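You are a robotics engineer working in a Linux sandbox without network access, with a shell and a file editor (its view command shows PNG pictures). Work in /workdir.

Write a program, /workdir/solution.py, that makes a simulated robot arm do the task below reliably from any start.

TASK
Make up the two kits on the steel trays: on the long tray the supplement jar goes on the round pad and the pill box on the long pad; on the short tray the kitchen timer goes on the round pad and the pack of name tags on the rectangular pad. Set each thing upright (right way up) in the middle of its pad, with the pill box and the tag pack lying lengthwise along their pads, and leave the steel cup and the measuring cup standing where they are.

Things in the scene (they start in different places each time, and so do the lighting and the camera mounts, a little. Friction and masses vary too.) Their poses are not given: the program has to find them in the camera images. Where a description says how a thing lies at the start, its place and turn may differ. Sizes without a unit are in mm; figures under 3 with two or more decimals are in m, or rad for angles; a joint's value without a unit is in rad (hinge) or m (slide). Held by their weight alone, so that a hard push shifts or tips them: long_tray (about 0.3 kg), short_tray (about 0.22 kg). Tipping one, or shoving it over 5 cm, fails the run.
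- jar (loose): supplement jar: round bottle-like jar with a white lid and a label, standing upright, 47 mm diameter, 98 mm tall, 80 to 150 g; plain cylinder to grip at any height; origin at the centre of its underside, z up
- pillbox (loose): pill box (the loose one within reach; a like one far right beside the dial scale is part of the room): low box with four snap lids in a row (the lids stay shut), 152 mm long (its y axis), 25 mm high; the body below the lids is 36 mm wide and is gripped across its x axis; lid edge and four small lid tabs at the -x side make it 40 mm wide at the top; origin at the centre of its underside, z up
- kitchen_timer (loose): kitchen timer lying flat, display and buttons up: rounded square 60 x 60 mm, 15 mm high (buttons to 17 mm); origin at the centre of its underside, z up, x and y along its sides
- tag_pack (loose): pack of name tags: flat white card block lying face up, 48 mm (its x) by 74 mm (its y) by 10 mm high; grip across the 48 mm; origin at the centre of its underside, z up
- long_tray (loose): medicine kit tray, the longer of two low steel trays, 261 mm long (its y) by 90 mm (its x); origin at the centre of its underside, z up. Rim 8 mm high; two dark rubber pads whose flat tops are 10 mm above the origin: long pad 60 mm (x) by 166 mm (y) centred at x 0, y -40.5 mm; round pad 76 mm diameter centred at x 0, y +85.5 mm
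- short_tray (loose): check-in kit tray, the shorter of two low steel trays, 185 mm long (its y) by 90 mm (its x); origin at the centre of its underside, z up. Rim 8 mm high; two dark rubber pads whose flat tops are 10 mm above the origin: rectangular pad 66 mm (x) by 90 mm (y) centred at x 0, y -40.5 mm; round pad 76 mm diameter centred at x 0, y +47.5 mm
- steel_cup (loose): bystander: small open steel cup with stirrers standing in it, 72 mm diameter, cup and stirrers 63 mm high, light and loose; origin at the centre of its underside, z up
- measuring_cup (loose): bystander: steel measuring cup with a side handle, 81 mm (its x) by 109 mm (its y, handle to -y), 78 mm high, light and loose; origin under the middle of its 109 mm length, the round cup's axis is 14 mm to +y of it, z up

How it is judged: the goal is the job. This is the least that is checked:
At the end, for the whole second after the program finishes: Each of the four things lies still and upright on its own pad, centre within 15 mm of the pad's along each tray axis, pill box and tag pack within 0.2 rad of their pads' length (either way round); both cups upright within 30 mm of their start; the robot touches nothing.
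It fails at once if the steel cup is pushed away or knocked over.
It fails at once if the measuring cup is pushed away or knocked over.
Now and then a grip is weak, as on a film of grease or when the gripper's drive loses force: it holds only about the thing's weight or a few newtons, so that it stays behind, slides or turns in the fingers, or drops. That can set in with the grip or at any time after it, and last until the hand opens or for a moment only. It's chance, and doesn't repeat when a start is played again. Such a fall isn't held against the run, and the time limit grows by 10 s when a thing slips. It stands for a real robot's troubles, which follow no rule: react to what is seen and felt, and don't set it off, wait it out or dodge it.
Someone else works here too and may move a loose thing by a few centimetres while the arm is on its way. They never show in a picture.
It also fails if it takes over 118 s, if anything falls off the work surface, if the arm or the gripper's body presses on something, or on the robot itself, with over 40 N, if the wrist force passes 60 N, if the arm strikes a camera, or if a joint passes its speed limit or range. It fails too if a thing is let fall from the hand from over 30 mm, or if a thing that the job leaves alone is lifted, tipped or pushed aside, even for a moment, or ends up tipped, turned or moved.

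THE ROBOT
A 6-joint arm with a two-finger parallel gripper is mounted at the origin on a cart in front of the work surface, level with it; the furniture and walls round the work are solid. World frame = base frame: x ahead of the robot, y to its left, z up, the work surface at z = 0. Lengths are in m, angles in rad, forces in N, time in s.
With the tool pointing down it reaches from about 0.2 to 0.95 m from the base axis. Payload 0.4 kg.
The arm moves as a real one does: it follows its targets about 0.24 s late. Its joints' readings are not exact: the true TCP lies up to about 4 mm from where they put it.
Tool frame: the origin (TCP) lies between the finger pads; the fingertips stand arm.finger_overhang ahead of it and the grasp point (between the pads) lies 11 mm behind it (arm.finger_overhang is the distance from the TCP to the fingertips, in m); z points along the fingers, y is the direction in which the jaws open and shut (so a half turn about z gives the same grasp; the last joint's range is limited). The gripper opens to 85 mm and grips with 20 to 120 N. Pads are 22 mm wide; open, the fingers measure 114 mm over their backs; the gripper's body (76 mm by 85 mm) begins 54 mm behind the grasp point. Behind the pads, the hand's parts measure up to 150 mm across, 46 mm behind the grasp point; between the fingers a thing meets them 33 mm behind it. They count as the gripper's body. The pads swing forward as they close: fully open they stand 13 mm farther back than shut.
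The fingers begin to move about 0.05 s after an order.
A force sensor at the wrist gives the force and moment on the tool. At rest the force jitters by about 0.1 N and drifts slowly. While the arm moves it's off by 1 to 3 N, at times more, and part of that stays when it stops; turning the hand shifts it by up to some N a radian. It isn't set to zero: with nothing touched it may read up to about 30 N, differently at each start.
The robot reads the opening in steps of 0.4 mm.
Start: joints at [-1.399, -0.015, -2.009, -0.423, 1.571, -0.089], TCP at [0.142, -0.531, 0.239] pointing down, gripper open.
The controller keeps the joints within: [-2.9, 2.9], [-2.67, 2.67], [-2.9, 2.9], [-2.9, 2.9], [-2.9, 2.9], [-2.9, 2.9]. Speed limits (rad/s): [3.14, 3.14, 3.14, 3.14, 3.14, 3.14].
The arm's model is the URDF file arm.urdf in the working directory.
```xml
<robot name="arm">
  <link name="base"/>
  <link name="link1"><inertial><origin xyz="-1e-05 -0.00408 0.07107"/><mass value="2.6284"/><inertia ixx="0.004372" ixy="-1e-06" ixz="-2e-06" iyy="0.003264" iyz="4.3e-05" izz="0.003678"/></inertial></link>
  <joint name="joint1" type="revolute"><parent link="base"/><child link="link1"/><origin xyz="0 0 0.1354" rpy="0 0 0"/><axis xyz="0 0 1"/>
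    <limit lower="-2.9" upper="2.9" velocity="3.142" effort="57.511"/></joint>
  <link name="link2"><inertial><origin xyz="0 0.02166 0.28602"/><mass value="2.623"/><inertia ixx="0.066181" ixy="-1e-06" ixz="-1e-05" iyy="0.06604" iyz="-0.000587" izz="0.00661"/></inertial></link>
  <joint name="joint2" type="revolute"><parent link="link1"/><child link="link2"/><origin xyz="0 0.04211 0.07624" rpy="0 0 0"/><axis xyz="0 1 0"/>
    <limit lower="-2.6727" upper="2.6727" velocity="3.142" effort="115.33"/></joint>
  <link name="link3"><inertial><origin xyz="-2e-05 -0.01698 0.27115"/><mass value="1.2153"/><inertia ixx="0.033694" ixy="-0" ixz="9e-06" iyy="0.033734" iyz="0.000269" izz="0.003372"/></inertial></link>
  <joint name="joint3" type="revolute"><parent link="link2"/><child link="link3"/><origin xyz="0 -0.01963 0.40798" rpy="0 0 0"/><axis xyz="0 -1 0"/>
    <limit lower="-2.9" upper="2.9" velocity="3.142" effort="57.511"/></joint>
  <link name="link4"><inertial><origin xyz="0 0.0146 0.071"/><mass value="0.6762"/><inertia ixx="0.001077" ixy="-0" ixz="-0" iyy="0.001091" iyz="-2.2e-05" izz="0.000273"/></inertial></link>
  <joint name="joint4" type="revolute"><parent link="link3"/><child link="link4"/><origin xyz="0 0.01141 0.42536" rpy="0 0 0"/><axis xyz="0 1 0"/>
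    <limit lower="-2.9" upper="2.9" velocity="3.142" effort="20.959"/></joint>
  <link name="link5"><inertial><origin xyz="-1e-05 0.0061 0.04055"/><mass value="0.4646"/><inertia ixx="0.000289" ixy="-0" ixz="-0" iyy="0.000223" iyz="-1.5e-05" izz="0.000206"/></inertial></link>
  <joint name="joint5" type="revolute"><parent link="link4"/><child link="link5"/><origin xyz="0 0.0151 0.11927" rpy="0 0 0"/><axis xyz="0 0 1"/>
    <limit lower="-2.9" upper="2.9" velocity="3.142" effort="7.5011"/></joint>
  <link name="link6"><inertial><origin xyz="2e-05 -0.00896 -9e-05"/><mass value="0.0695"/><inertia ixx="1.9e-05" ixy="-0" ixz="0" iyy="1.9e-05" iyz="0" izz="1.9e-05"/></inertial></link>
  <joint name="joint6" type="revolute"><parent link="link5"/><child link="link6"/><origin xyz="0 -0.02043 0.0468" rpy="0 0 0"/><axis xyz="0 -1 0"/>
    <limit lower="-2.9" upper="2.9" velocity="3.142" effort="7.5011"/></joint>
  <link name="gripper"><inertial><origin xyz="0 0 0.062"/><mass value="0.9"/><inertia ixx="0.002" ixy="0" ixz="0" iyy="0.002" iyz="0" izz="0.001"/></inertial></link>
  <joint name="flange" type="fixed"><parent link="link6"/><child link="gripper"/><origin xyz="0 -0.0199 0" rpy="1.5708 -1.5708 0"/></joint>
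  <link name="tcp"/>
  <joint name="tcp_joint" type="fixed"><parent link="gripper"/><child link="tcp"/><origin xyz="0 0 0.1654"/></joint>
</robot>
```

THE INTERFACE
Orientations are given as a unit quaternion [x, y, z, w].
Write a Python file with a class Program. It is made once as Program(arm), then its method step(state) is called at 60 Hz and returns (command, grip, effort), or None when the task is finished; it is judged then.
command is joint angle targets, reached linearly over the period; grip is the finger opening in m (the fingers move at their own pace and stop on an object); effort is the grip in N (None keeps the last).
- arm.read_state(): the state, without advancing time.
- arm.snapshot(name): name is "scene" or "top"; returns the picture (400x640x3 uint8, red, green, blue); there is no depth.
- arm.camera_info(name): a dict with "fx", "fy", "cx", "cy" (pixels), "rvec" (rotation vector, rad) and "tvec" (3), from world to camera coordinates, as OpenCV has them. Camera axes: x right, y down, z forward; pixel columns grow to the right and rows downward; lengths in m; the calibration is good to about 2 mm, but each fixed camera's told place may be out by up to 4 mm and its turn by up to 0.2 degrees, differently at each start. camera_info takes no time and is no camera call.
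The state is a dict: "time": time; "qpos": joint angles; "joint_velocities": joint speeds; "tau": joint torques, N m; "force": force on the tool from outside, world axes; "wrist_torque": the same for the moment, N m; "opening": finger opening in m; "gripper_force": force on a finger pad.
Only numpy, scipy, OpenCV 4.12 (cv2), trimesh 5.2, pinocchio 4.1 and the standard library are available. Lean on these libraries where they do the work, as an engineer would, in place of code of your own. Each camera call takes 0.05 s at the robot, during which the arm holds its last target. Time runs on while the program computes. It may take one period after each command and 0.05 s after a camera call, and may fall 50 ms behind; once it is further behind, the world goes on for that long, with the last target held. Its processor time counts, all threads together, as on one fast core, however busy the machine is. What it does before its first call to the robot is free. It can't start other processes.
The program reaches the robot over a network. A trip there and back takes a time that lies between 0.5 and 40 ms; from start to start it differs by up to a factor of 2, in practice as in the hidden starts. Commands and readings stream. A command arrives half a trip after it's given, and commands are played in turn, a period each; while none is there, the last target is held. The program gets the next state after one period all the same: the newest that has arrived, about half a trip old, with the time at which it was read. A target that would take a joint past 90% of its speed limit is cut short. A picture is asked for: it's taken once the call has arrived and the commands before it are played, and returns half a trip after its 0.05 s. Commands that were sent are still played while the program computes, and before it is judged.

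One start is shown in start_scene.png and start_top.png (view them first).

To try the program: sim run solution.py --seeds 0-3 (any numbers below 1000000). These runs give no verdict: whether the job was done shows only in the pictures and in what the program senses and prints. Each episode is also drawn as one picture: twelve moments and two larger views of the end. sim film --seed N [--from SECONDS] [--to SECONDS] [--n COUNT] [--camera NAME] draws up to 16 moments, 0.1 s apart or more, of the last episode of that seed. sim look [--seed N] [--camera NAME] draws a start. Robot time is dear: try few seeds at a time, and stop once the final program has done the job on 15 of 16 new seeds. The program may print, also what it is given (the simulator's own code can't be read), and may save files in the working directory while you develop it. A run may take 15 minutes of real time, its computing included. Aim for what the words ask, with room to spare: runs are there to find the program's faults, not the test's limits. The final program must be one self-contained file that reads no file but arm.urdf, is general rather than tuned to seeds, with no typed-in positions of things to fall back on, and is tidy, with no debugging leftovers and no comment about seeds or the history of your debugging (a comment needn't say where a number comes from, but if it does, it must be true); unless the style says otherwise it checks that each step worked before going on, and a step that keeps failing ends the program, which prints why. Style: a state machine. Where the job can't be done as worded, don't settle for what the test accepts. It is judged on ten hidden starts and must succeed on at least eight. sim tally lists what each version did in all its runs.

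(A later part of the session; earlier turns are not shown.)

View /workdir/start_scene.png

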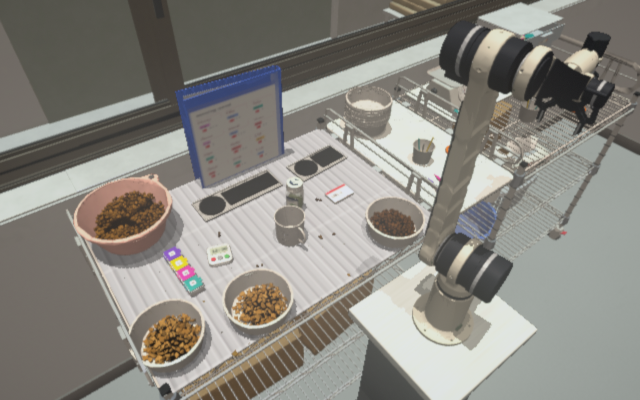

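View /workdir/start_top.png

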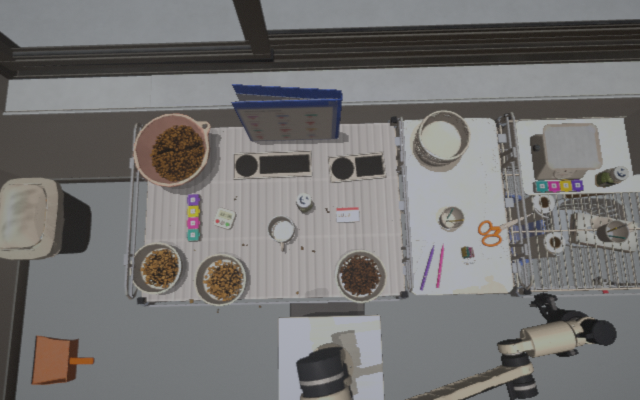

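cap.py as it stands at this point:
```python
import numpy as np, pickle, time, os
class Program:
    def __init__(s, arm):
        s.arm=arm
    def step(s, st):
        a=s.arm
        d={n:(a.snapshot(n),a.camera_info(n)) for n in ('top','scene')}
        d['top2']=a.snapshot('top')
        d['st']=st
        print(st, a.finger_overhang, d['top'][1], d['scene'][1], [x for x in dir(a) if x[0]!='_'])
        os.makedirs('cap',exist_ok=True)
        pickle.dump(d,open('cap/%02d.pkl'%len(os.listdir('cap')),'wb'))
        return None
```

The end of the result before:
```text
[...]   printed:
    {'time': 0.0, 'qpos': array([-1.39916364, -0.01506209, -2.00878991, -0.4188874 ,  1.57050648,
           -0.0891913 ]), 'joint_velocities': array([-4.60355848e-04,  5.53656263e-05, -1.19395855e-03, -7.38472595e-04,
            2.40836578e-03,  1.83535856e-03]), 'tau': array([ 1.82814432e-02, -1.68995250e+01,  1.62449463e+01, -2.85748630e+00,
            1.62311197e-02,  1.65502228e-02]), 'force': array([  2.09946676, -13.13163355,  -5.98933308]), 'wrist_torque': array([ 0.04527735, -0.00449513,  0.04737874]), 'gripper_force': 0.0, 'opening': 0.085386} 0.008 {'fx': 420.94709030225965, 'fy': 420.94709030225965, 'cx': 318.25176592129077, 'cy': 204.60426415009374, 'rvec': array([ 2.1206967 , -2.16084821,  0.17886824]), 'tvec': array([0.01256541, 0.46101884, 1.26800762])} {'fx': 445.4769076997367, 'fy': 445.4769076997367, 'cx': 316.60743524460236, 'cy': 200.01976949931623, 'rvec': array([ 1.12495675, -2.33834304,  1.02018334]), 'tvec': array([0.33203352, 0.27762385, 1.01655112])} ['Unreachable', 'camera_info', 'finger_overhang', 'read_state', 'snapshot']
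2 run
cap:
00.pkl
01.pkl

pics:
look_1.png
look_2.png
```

```bash
cd /workdir; sed -i '/print(/d' cap.py; sim run cap.py --seeds 2-11 | grep -c ran
cat > view.py <<'E'
import pickle,cv2,numpy as np,glob
def ortho(im,c,z,x0=0.15,x1=0.85,y0=-0.65,y1=0.7,res=0.001):
    xs=np.arange(x1,x0,-res); ys=np.arange(y1,y0,-res)
    X,Y=np.meshgrid(xs,ys,indexing='ij')
    P=np.stack([X,Y,X*0+z],-1)@cv2.Rodrigues(c['rvec'])[0].T+c['tvec']
    u=c['fx']*P[...,0]/P[...,2]+c['cx']; v=c['fy']*P[...,1]/P[...,2]+c['cy']
    return cv2.remap(im,u.astype('f'),v.astype('f'),cv2.INTER_CUBIC)
if __name__=='__main__':
    o=[]
    for f in sorted(glob.glob('cap/*.pkl')):
        d=pickle.load(open(f,'rb'))
        for n in('top','scene'):
            c=d[n][1];R=cv2.Rodrigues(c['rvec'])[0]
            print(f,n,(-R.T@c['tvec']).round(3),end=' ')
        print(d['top'][0].mean(),(d['top'][0].astype(float)-d['top2']).std())
        o.append(ortho(*d['top'],0.01,res=0.002))
        if f.endswith('00.pkl'):
            cv2.imwrite('o0.png',np.vstack([ortho(*d[n],0.01) for n in('top','scene')])[...,::-1])
    cv2.imwrite('all.png',np.vstack([np.hstack(o[i:i+3]) for i in range(0,12,3)])[...,::-1])
E
python view.py
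```

View /workdir/o0.png

View /workdir/all.png

```text
10
cap/00.pkl top [0.253 0.014 1.325] cap/00.pkl scene [-0.232  0.604  0.895] 125.45759765625 0.9861002827385863
cap/01.pkl top [0.251 0.026 1.328] cap/01.pkl scene [-0.248  0.587  0.891] 129.09809765625 0.9599790250252858
cap/02.pkl top [0.238 0.008 1.352] cap/02.pkl scene [-0.252  0.585  0.901] 130.3987109375 0.9912494486771567
cap/03.pkl top [0.253 0.007 1.347] cap/03.pkl scene [-0.243  0.596  0.905] 126.73848958333333 0.9892236165836169
cap/04.pkl top [0.255 0.013 1.323] cap/04.pkl scene [-0.236  0.607  0.915] 131.70537890625 1.0020948095274385
cap/05.pkl top [0.229 0.013 1.352] cap/05.pkl scene [-0.242  0.613  0.893] 126.85865755208333 1.0169396320306836
cap/06.pkl top [ 0.237 -0.006  1.352] cap/06.pkl scene [-0.23   0.613  0.916] 117.4211484375 1.0052198552129703
cap/07.pkl top [0.255 0.024 1.321] cap/07.pkl scene [-0.261  0.592  0.889] 116.5801875 1.1124452093218877
cap/08.pkl top [0.225 0.007 1.348] cap/08.pkl scene [-0.25   0.618  0.892] 127.91408463541667 0.9974784732103034
cap/09.pkl top [0.228 0.021 1.342] cap/09.pkl scene [-0.264  0.605  0.912] 131.06765234375 0.9717440527074871
cap/10.pkl top [0.241 0.011 1.355] cap/10.pkl scene [-0.261  0.606  0.89 ] 134.69064973958334 0.9038688975094913
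cap/11.pkl top [0.231 0.012 1.322] cap/11.pkl scene [-0.26   0.61   0.913] 129.10060677083334 0.9965131739381313
```

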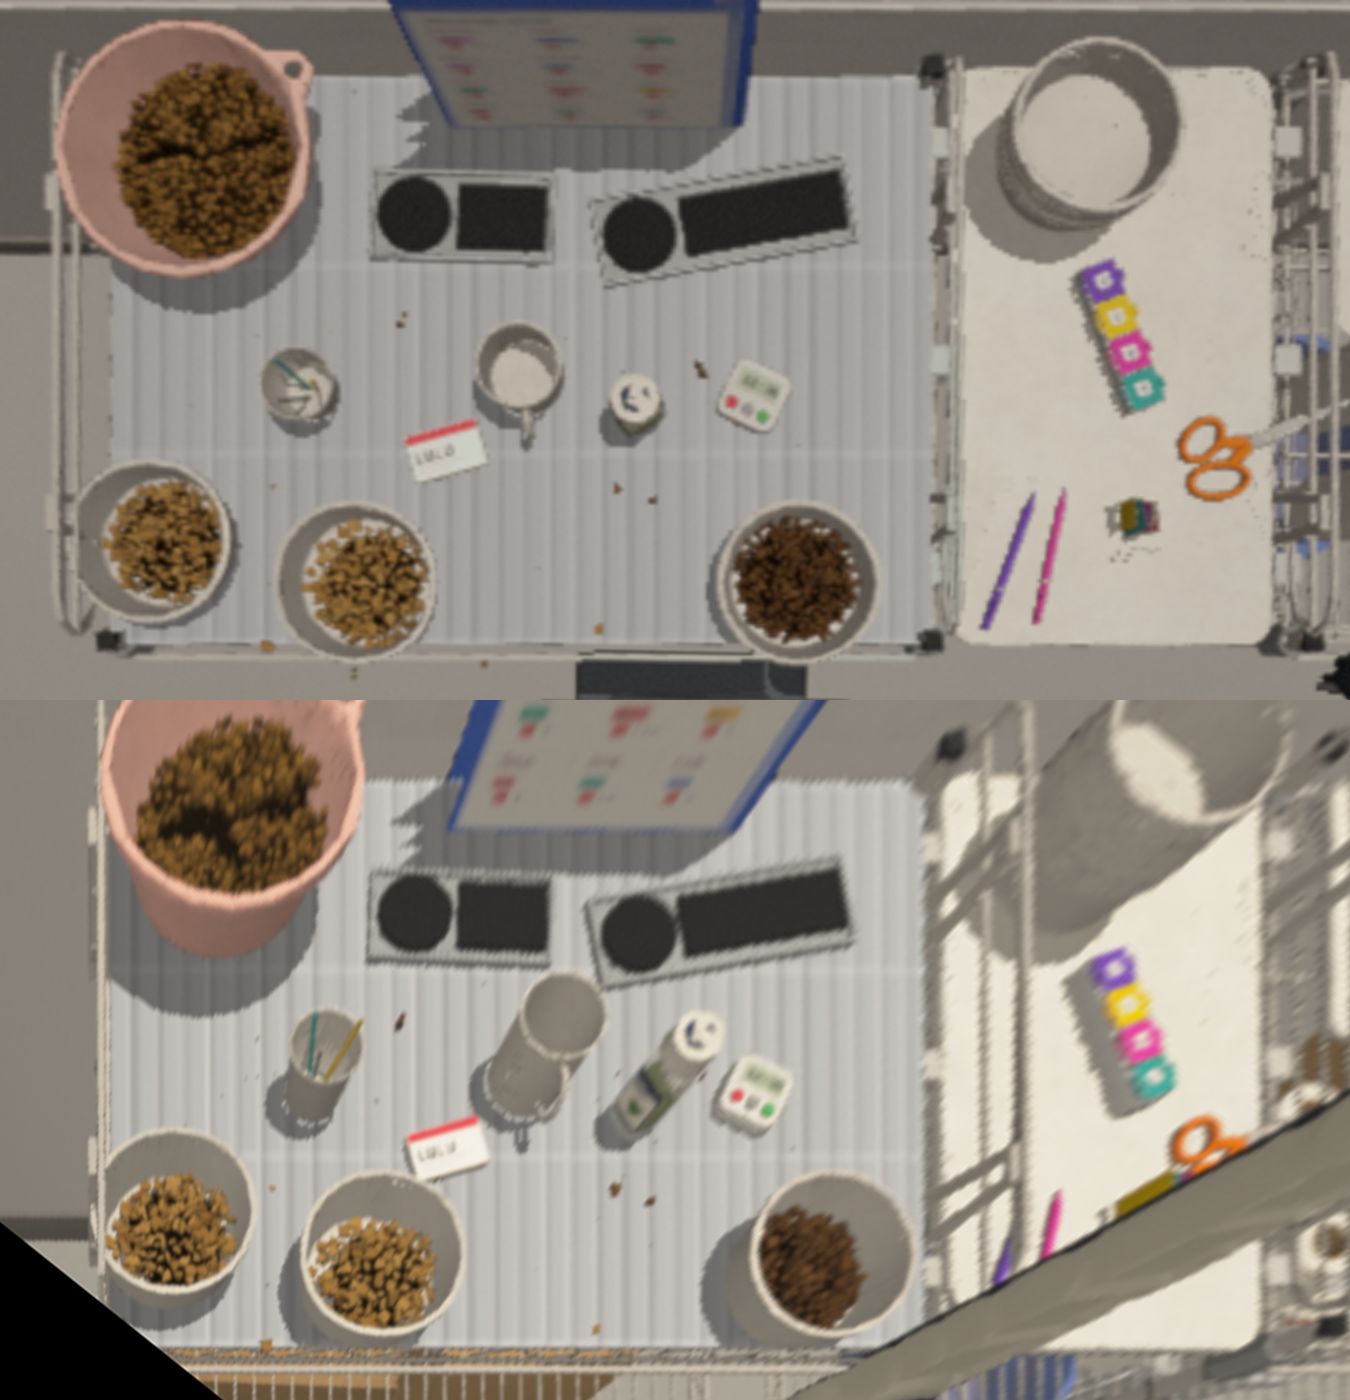

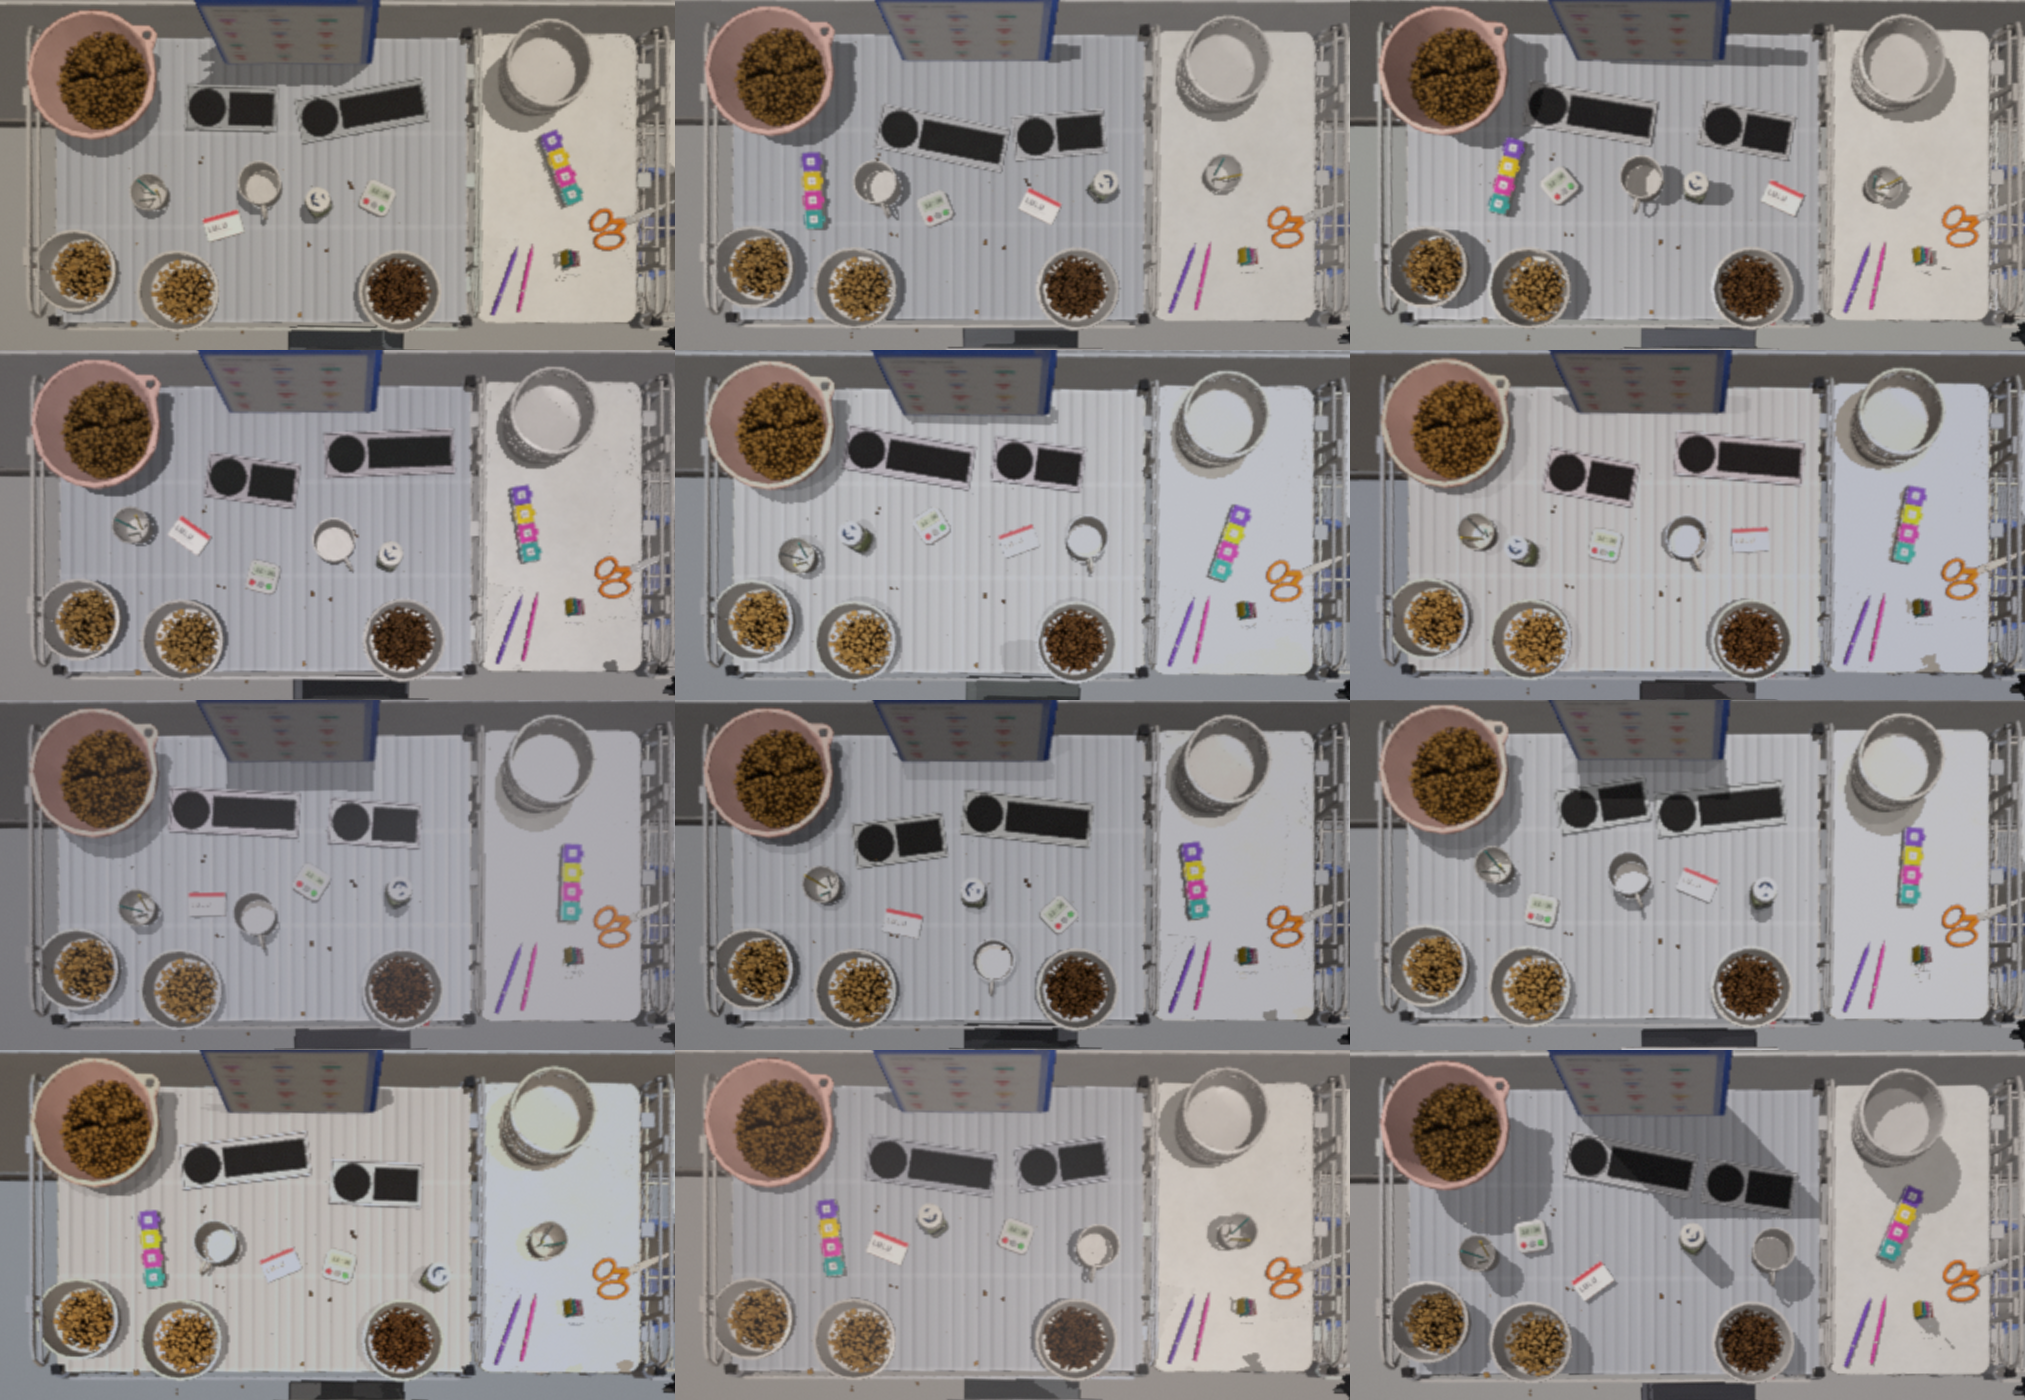

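```bash
cd /workdir; cat > v2.py <<'E'
from view import *
o=[]
for i in (2,4,6,9,11):
    d=pickle.load(open('cap/%02d.pkl'%i,'rb'))
    o.append(np.hstack([cv2.resize(d['top'][0][140:260,160:500],None,fx=3.4,fy=3.4,interpolation=cv2.INTER_CUBIC)[:400], cv2.resize(d['scene'][0][120:320,130:470],None,fx=2.4,fy=2.4,interpolation=cv2.INTER_CUBIC)[40:440]]))
cv2.imwrite('z.png',np.vstack(o)[...,::-1])
d=pickle.load(open('cap/01.pkl','rb'))
cv2.imwrite('z2.png',cv2.resize(d['scene'][0][40:400,50:560],None,fx=3.5,fy=3.5,interpolation=cv2.INTER_CUBIC)[...,::-1])
E
python v2.py
```

View /workdir/z.png

View /workdir/z2.png

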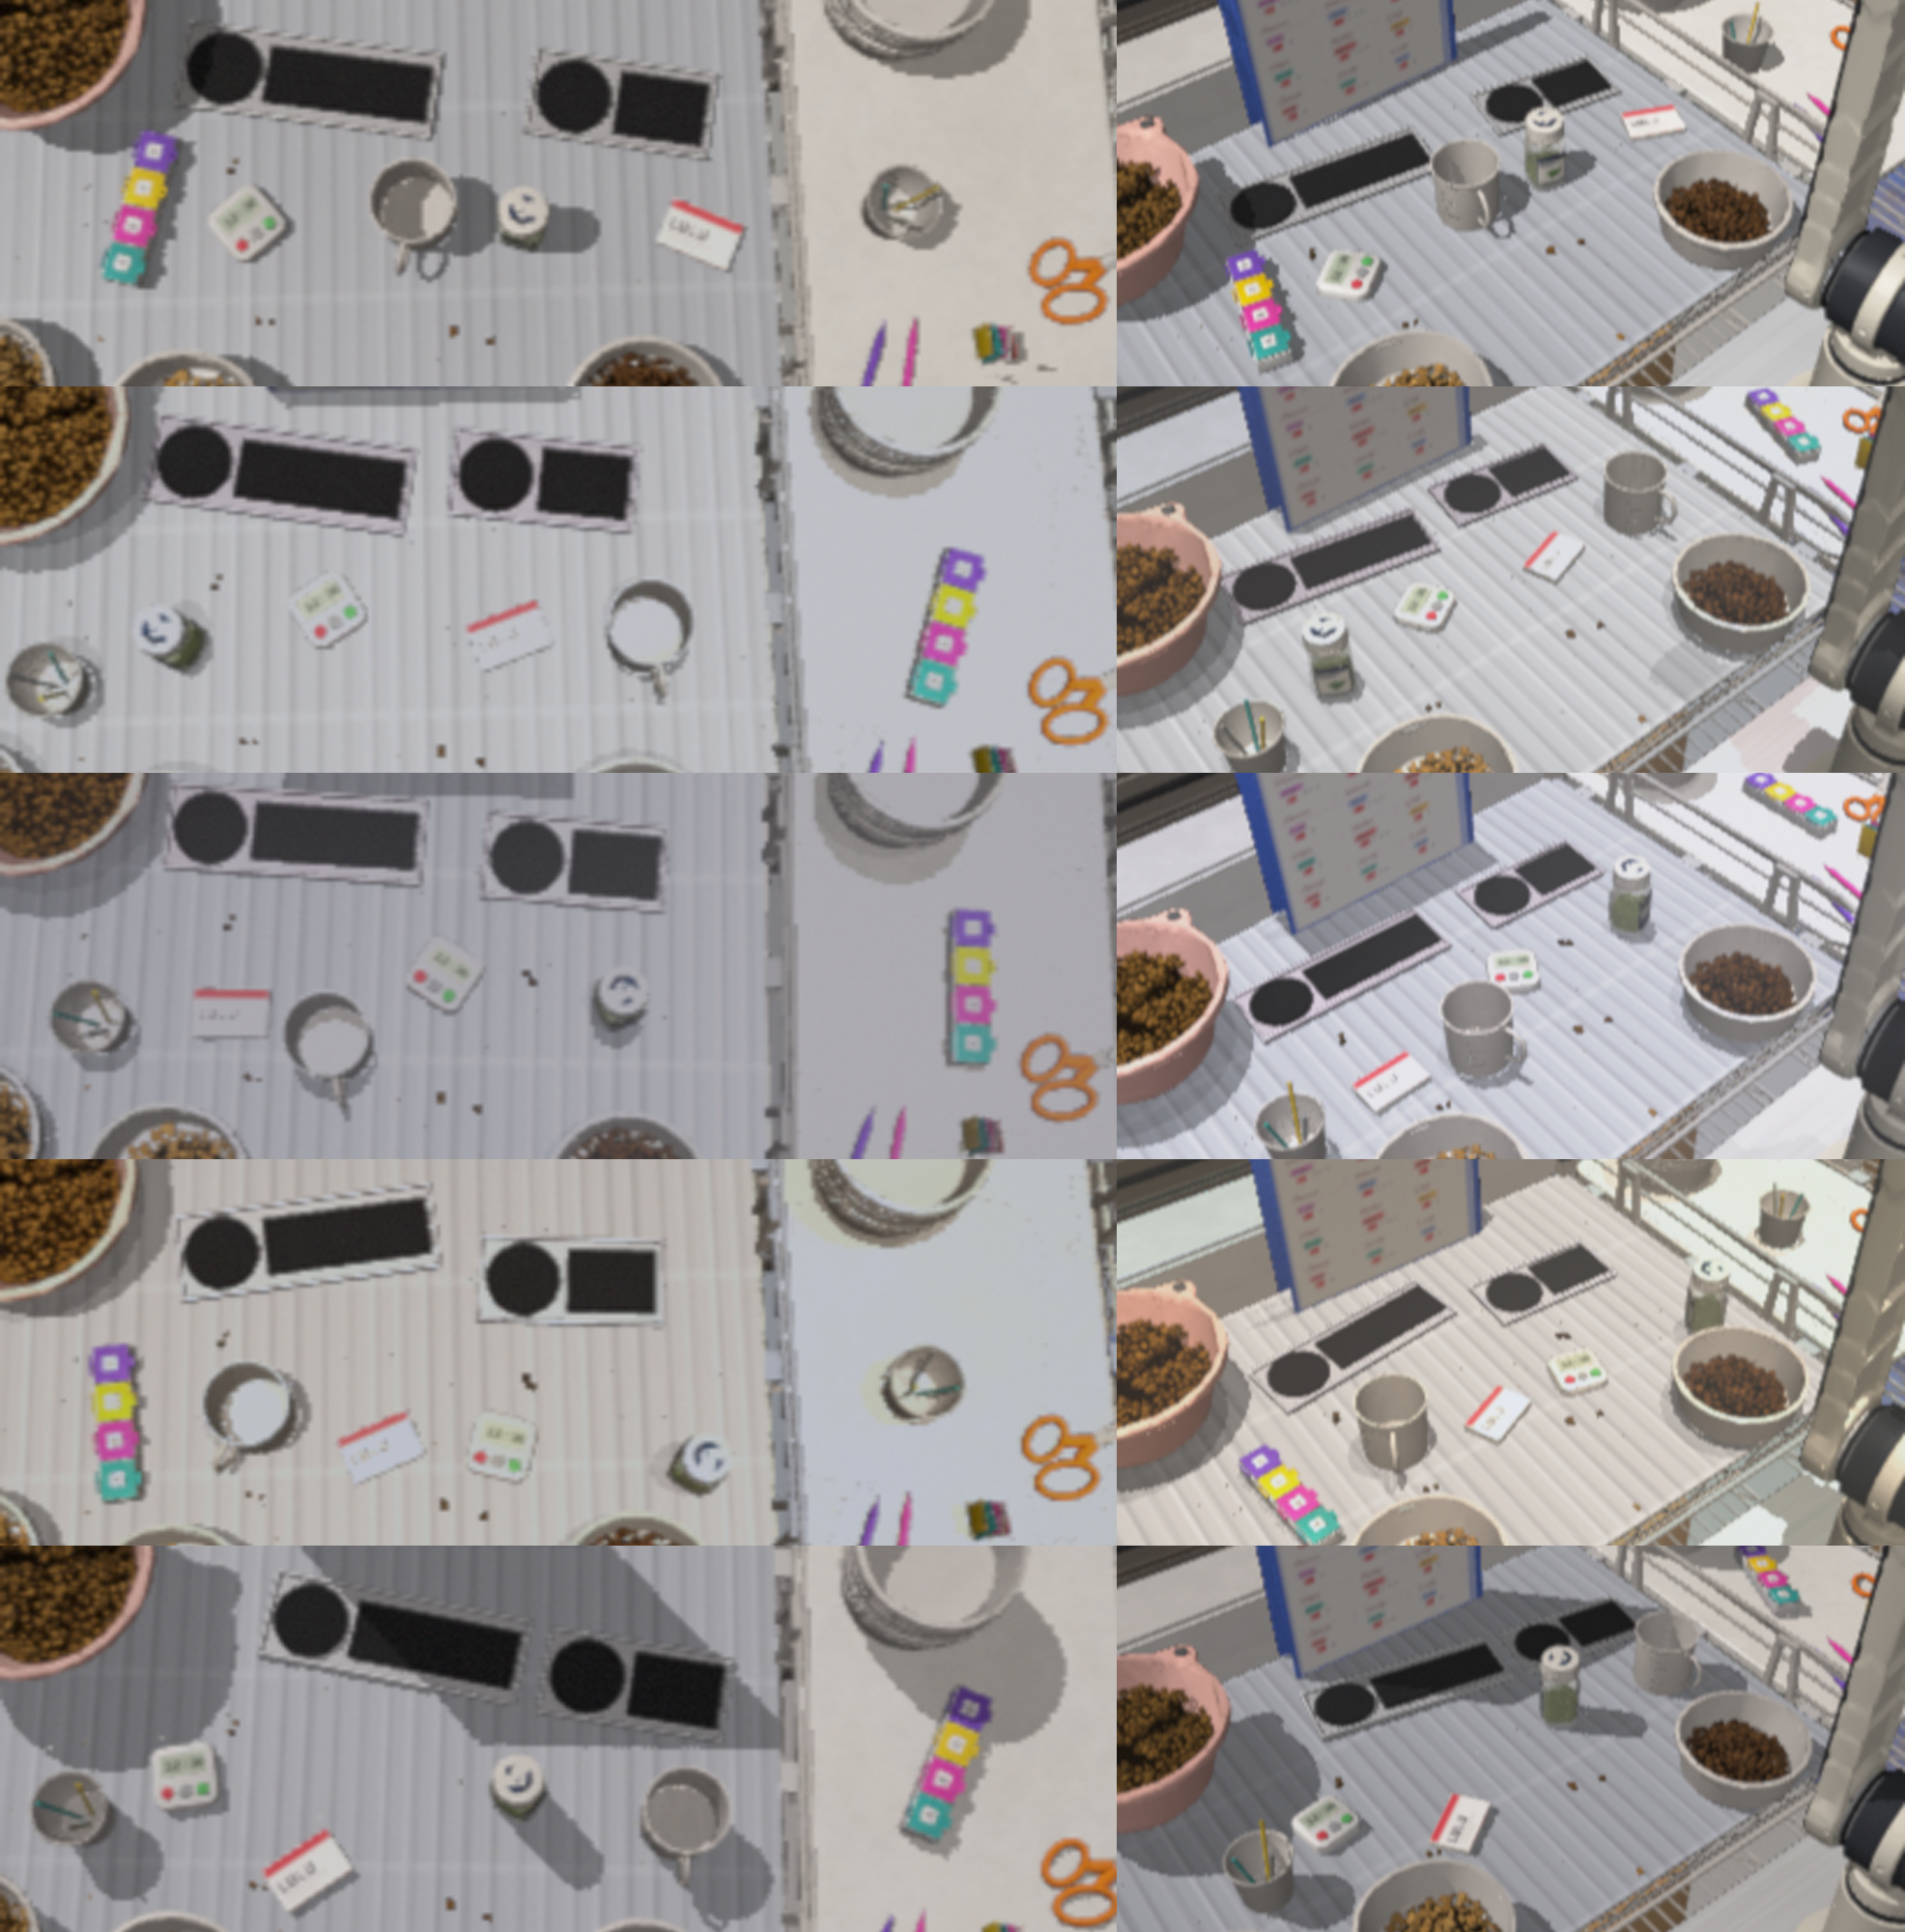

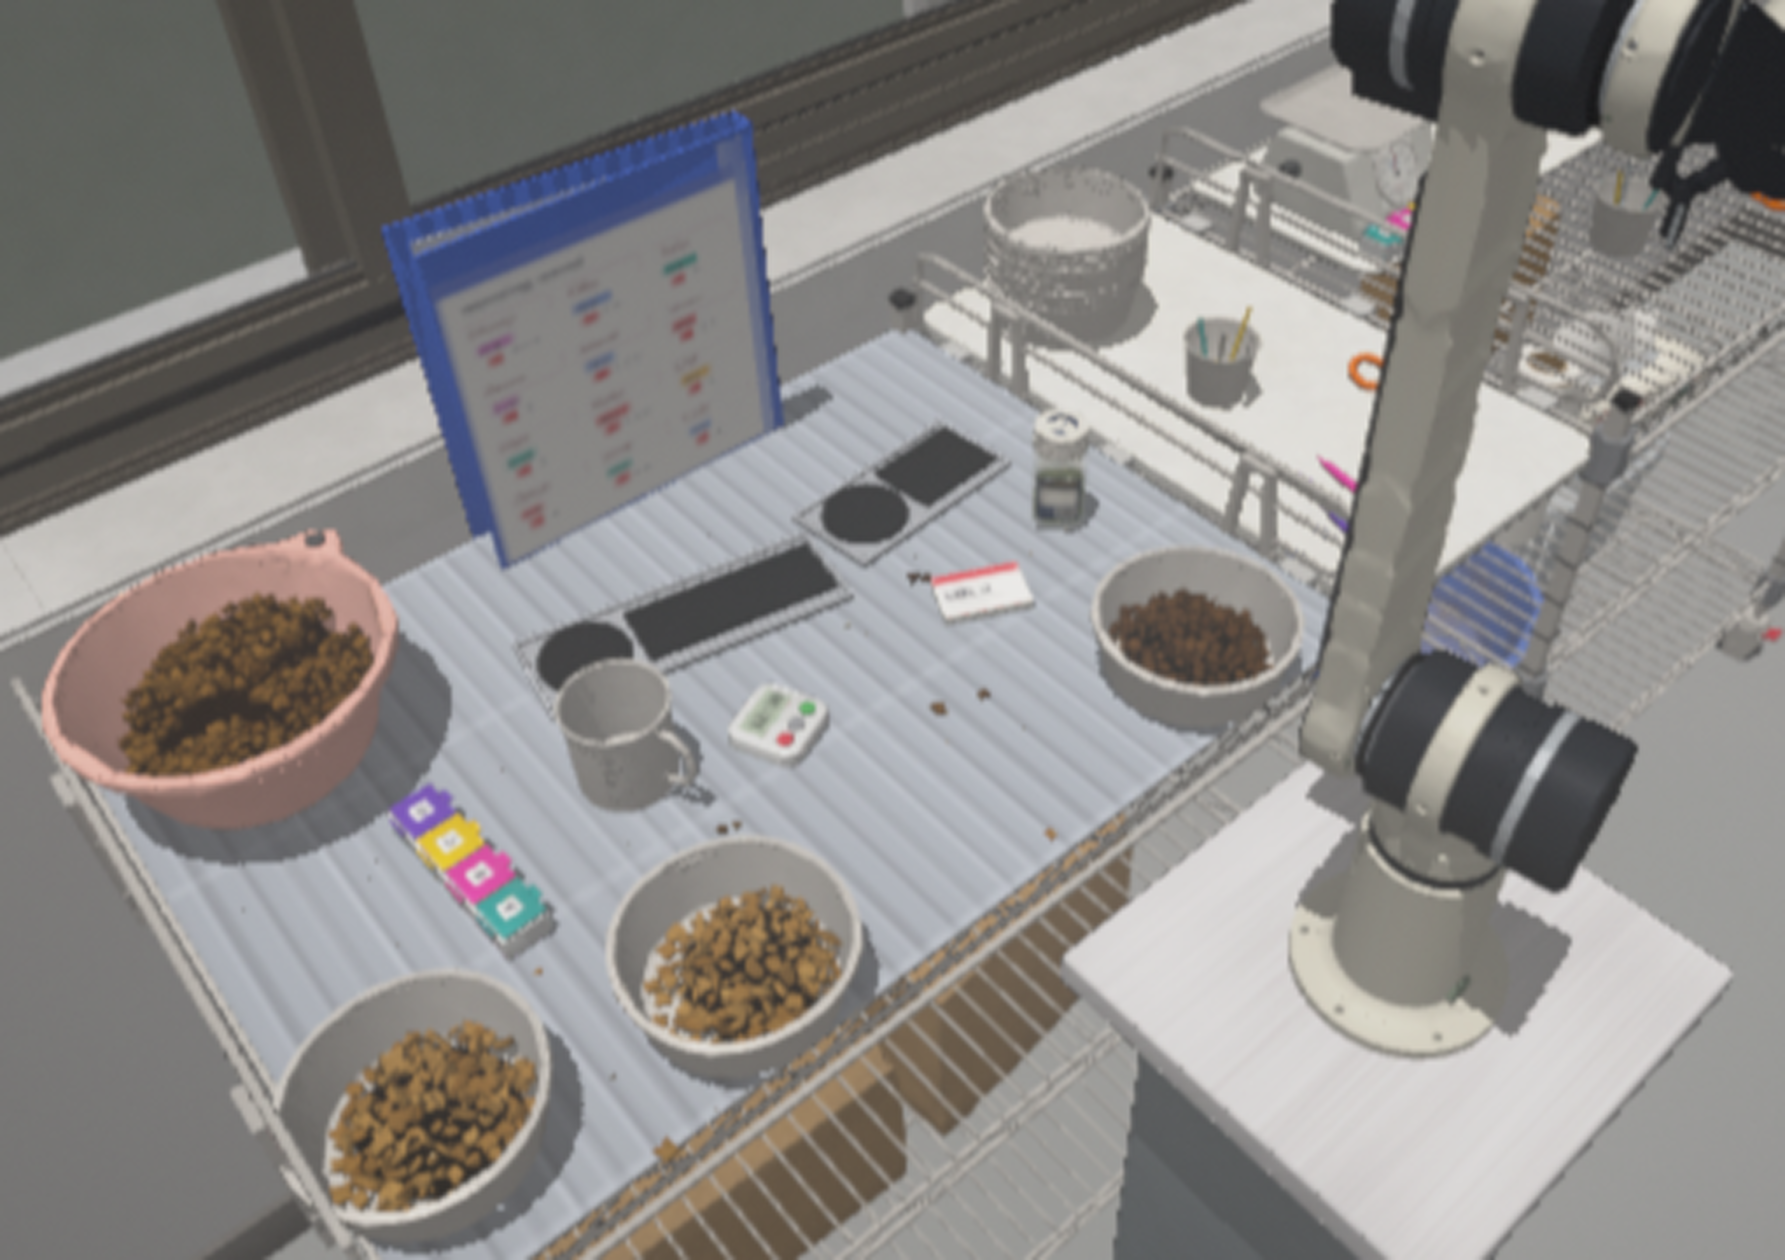

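```bash
cd /workdir; cat > v3.py <<'E'
from view import *
D=[pickle.load(open(f,'rb')) for f in sorted(glob.glob('cap/*.pkl'))]
rows=[]
for z in (0.0,0.06,0.085,0.11):
    r=[]
    for n in ('top','scene'):
        m=np.median([ortho(*d[n],z,x0=0.15,x1=0.85,y0=-0.7,y1=0.7,res=0.0014) for d in D],0).astype('uint8').copy()
        for x in np.arange(0.2,0.85,0.1):
            v=int(round((0.85-x)/0.0014)); cv2.line(m,(0,v),(1000,v),(255,0,0),1); cv2.putText(m,'%.1f'%x,(0,v),0,0.4,(255,255,0))
        for y in np.arange(-0.6,0.7,0.1):
            u=int(round((0.7-y)/0.0014)); cv2.line(m,(u,0),(u,500),(255,0,0),1); cv2.putText(m,'%.1f'%y,(u,12),0,0.4,(255,255,0))
        r.append(m[:500,:1000])
    rows.append(np.hstack(r))
cv2.imwrite('z.png',np.vstack(rows)[...,::-1])
d=D[1]
cv2.imwrite('z2.png',cv2.resize(d['top'][0][60:330,110:540],None,fx=4,fy=4,interpolation=cv2.INTER_CUBIC)[...,::-1])
E
python v3.py
```

View /workdir/z.png

View /workdir/z2.png

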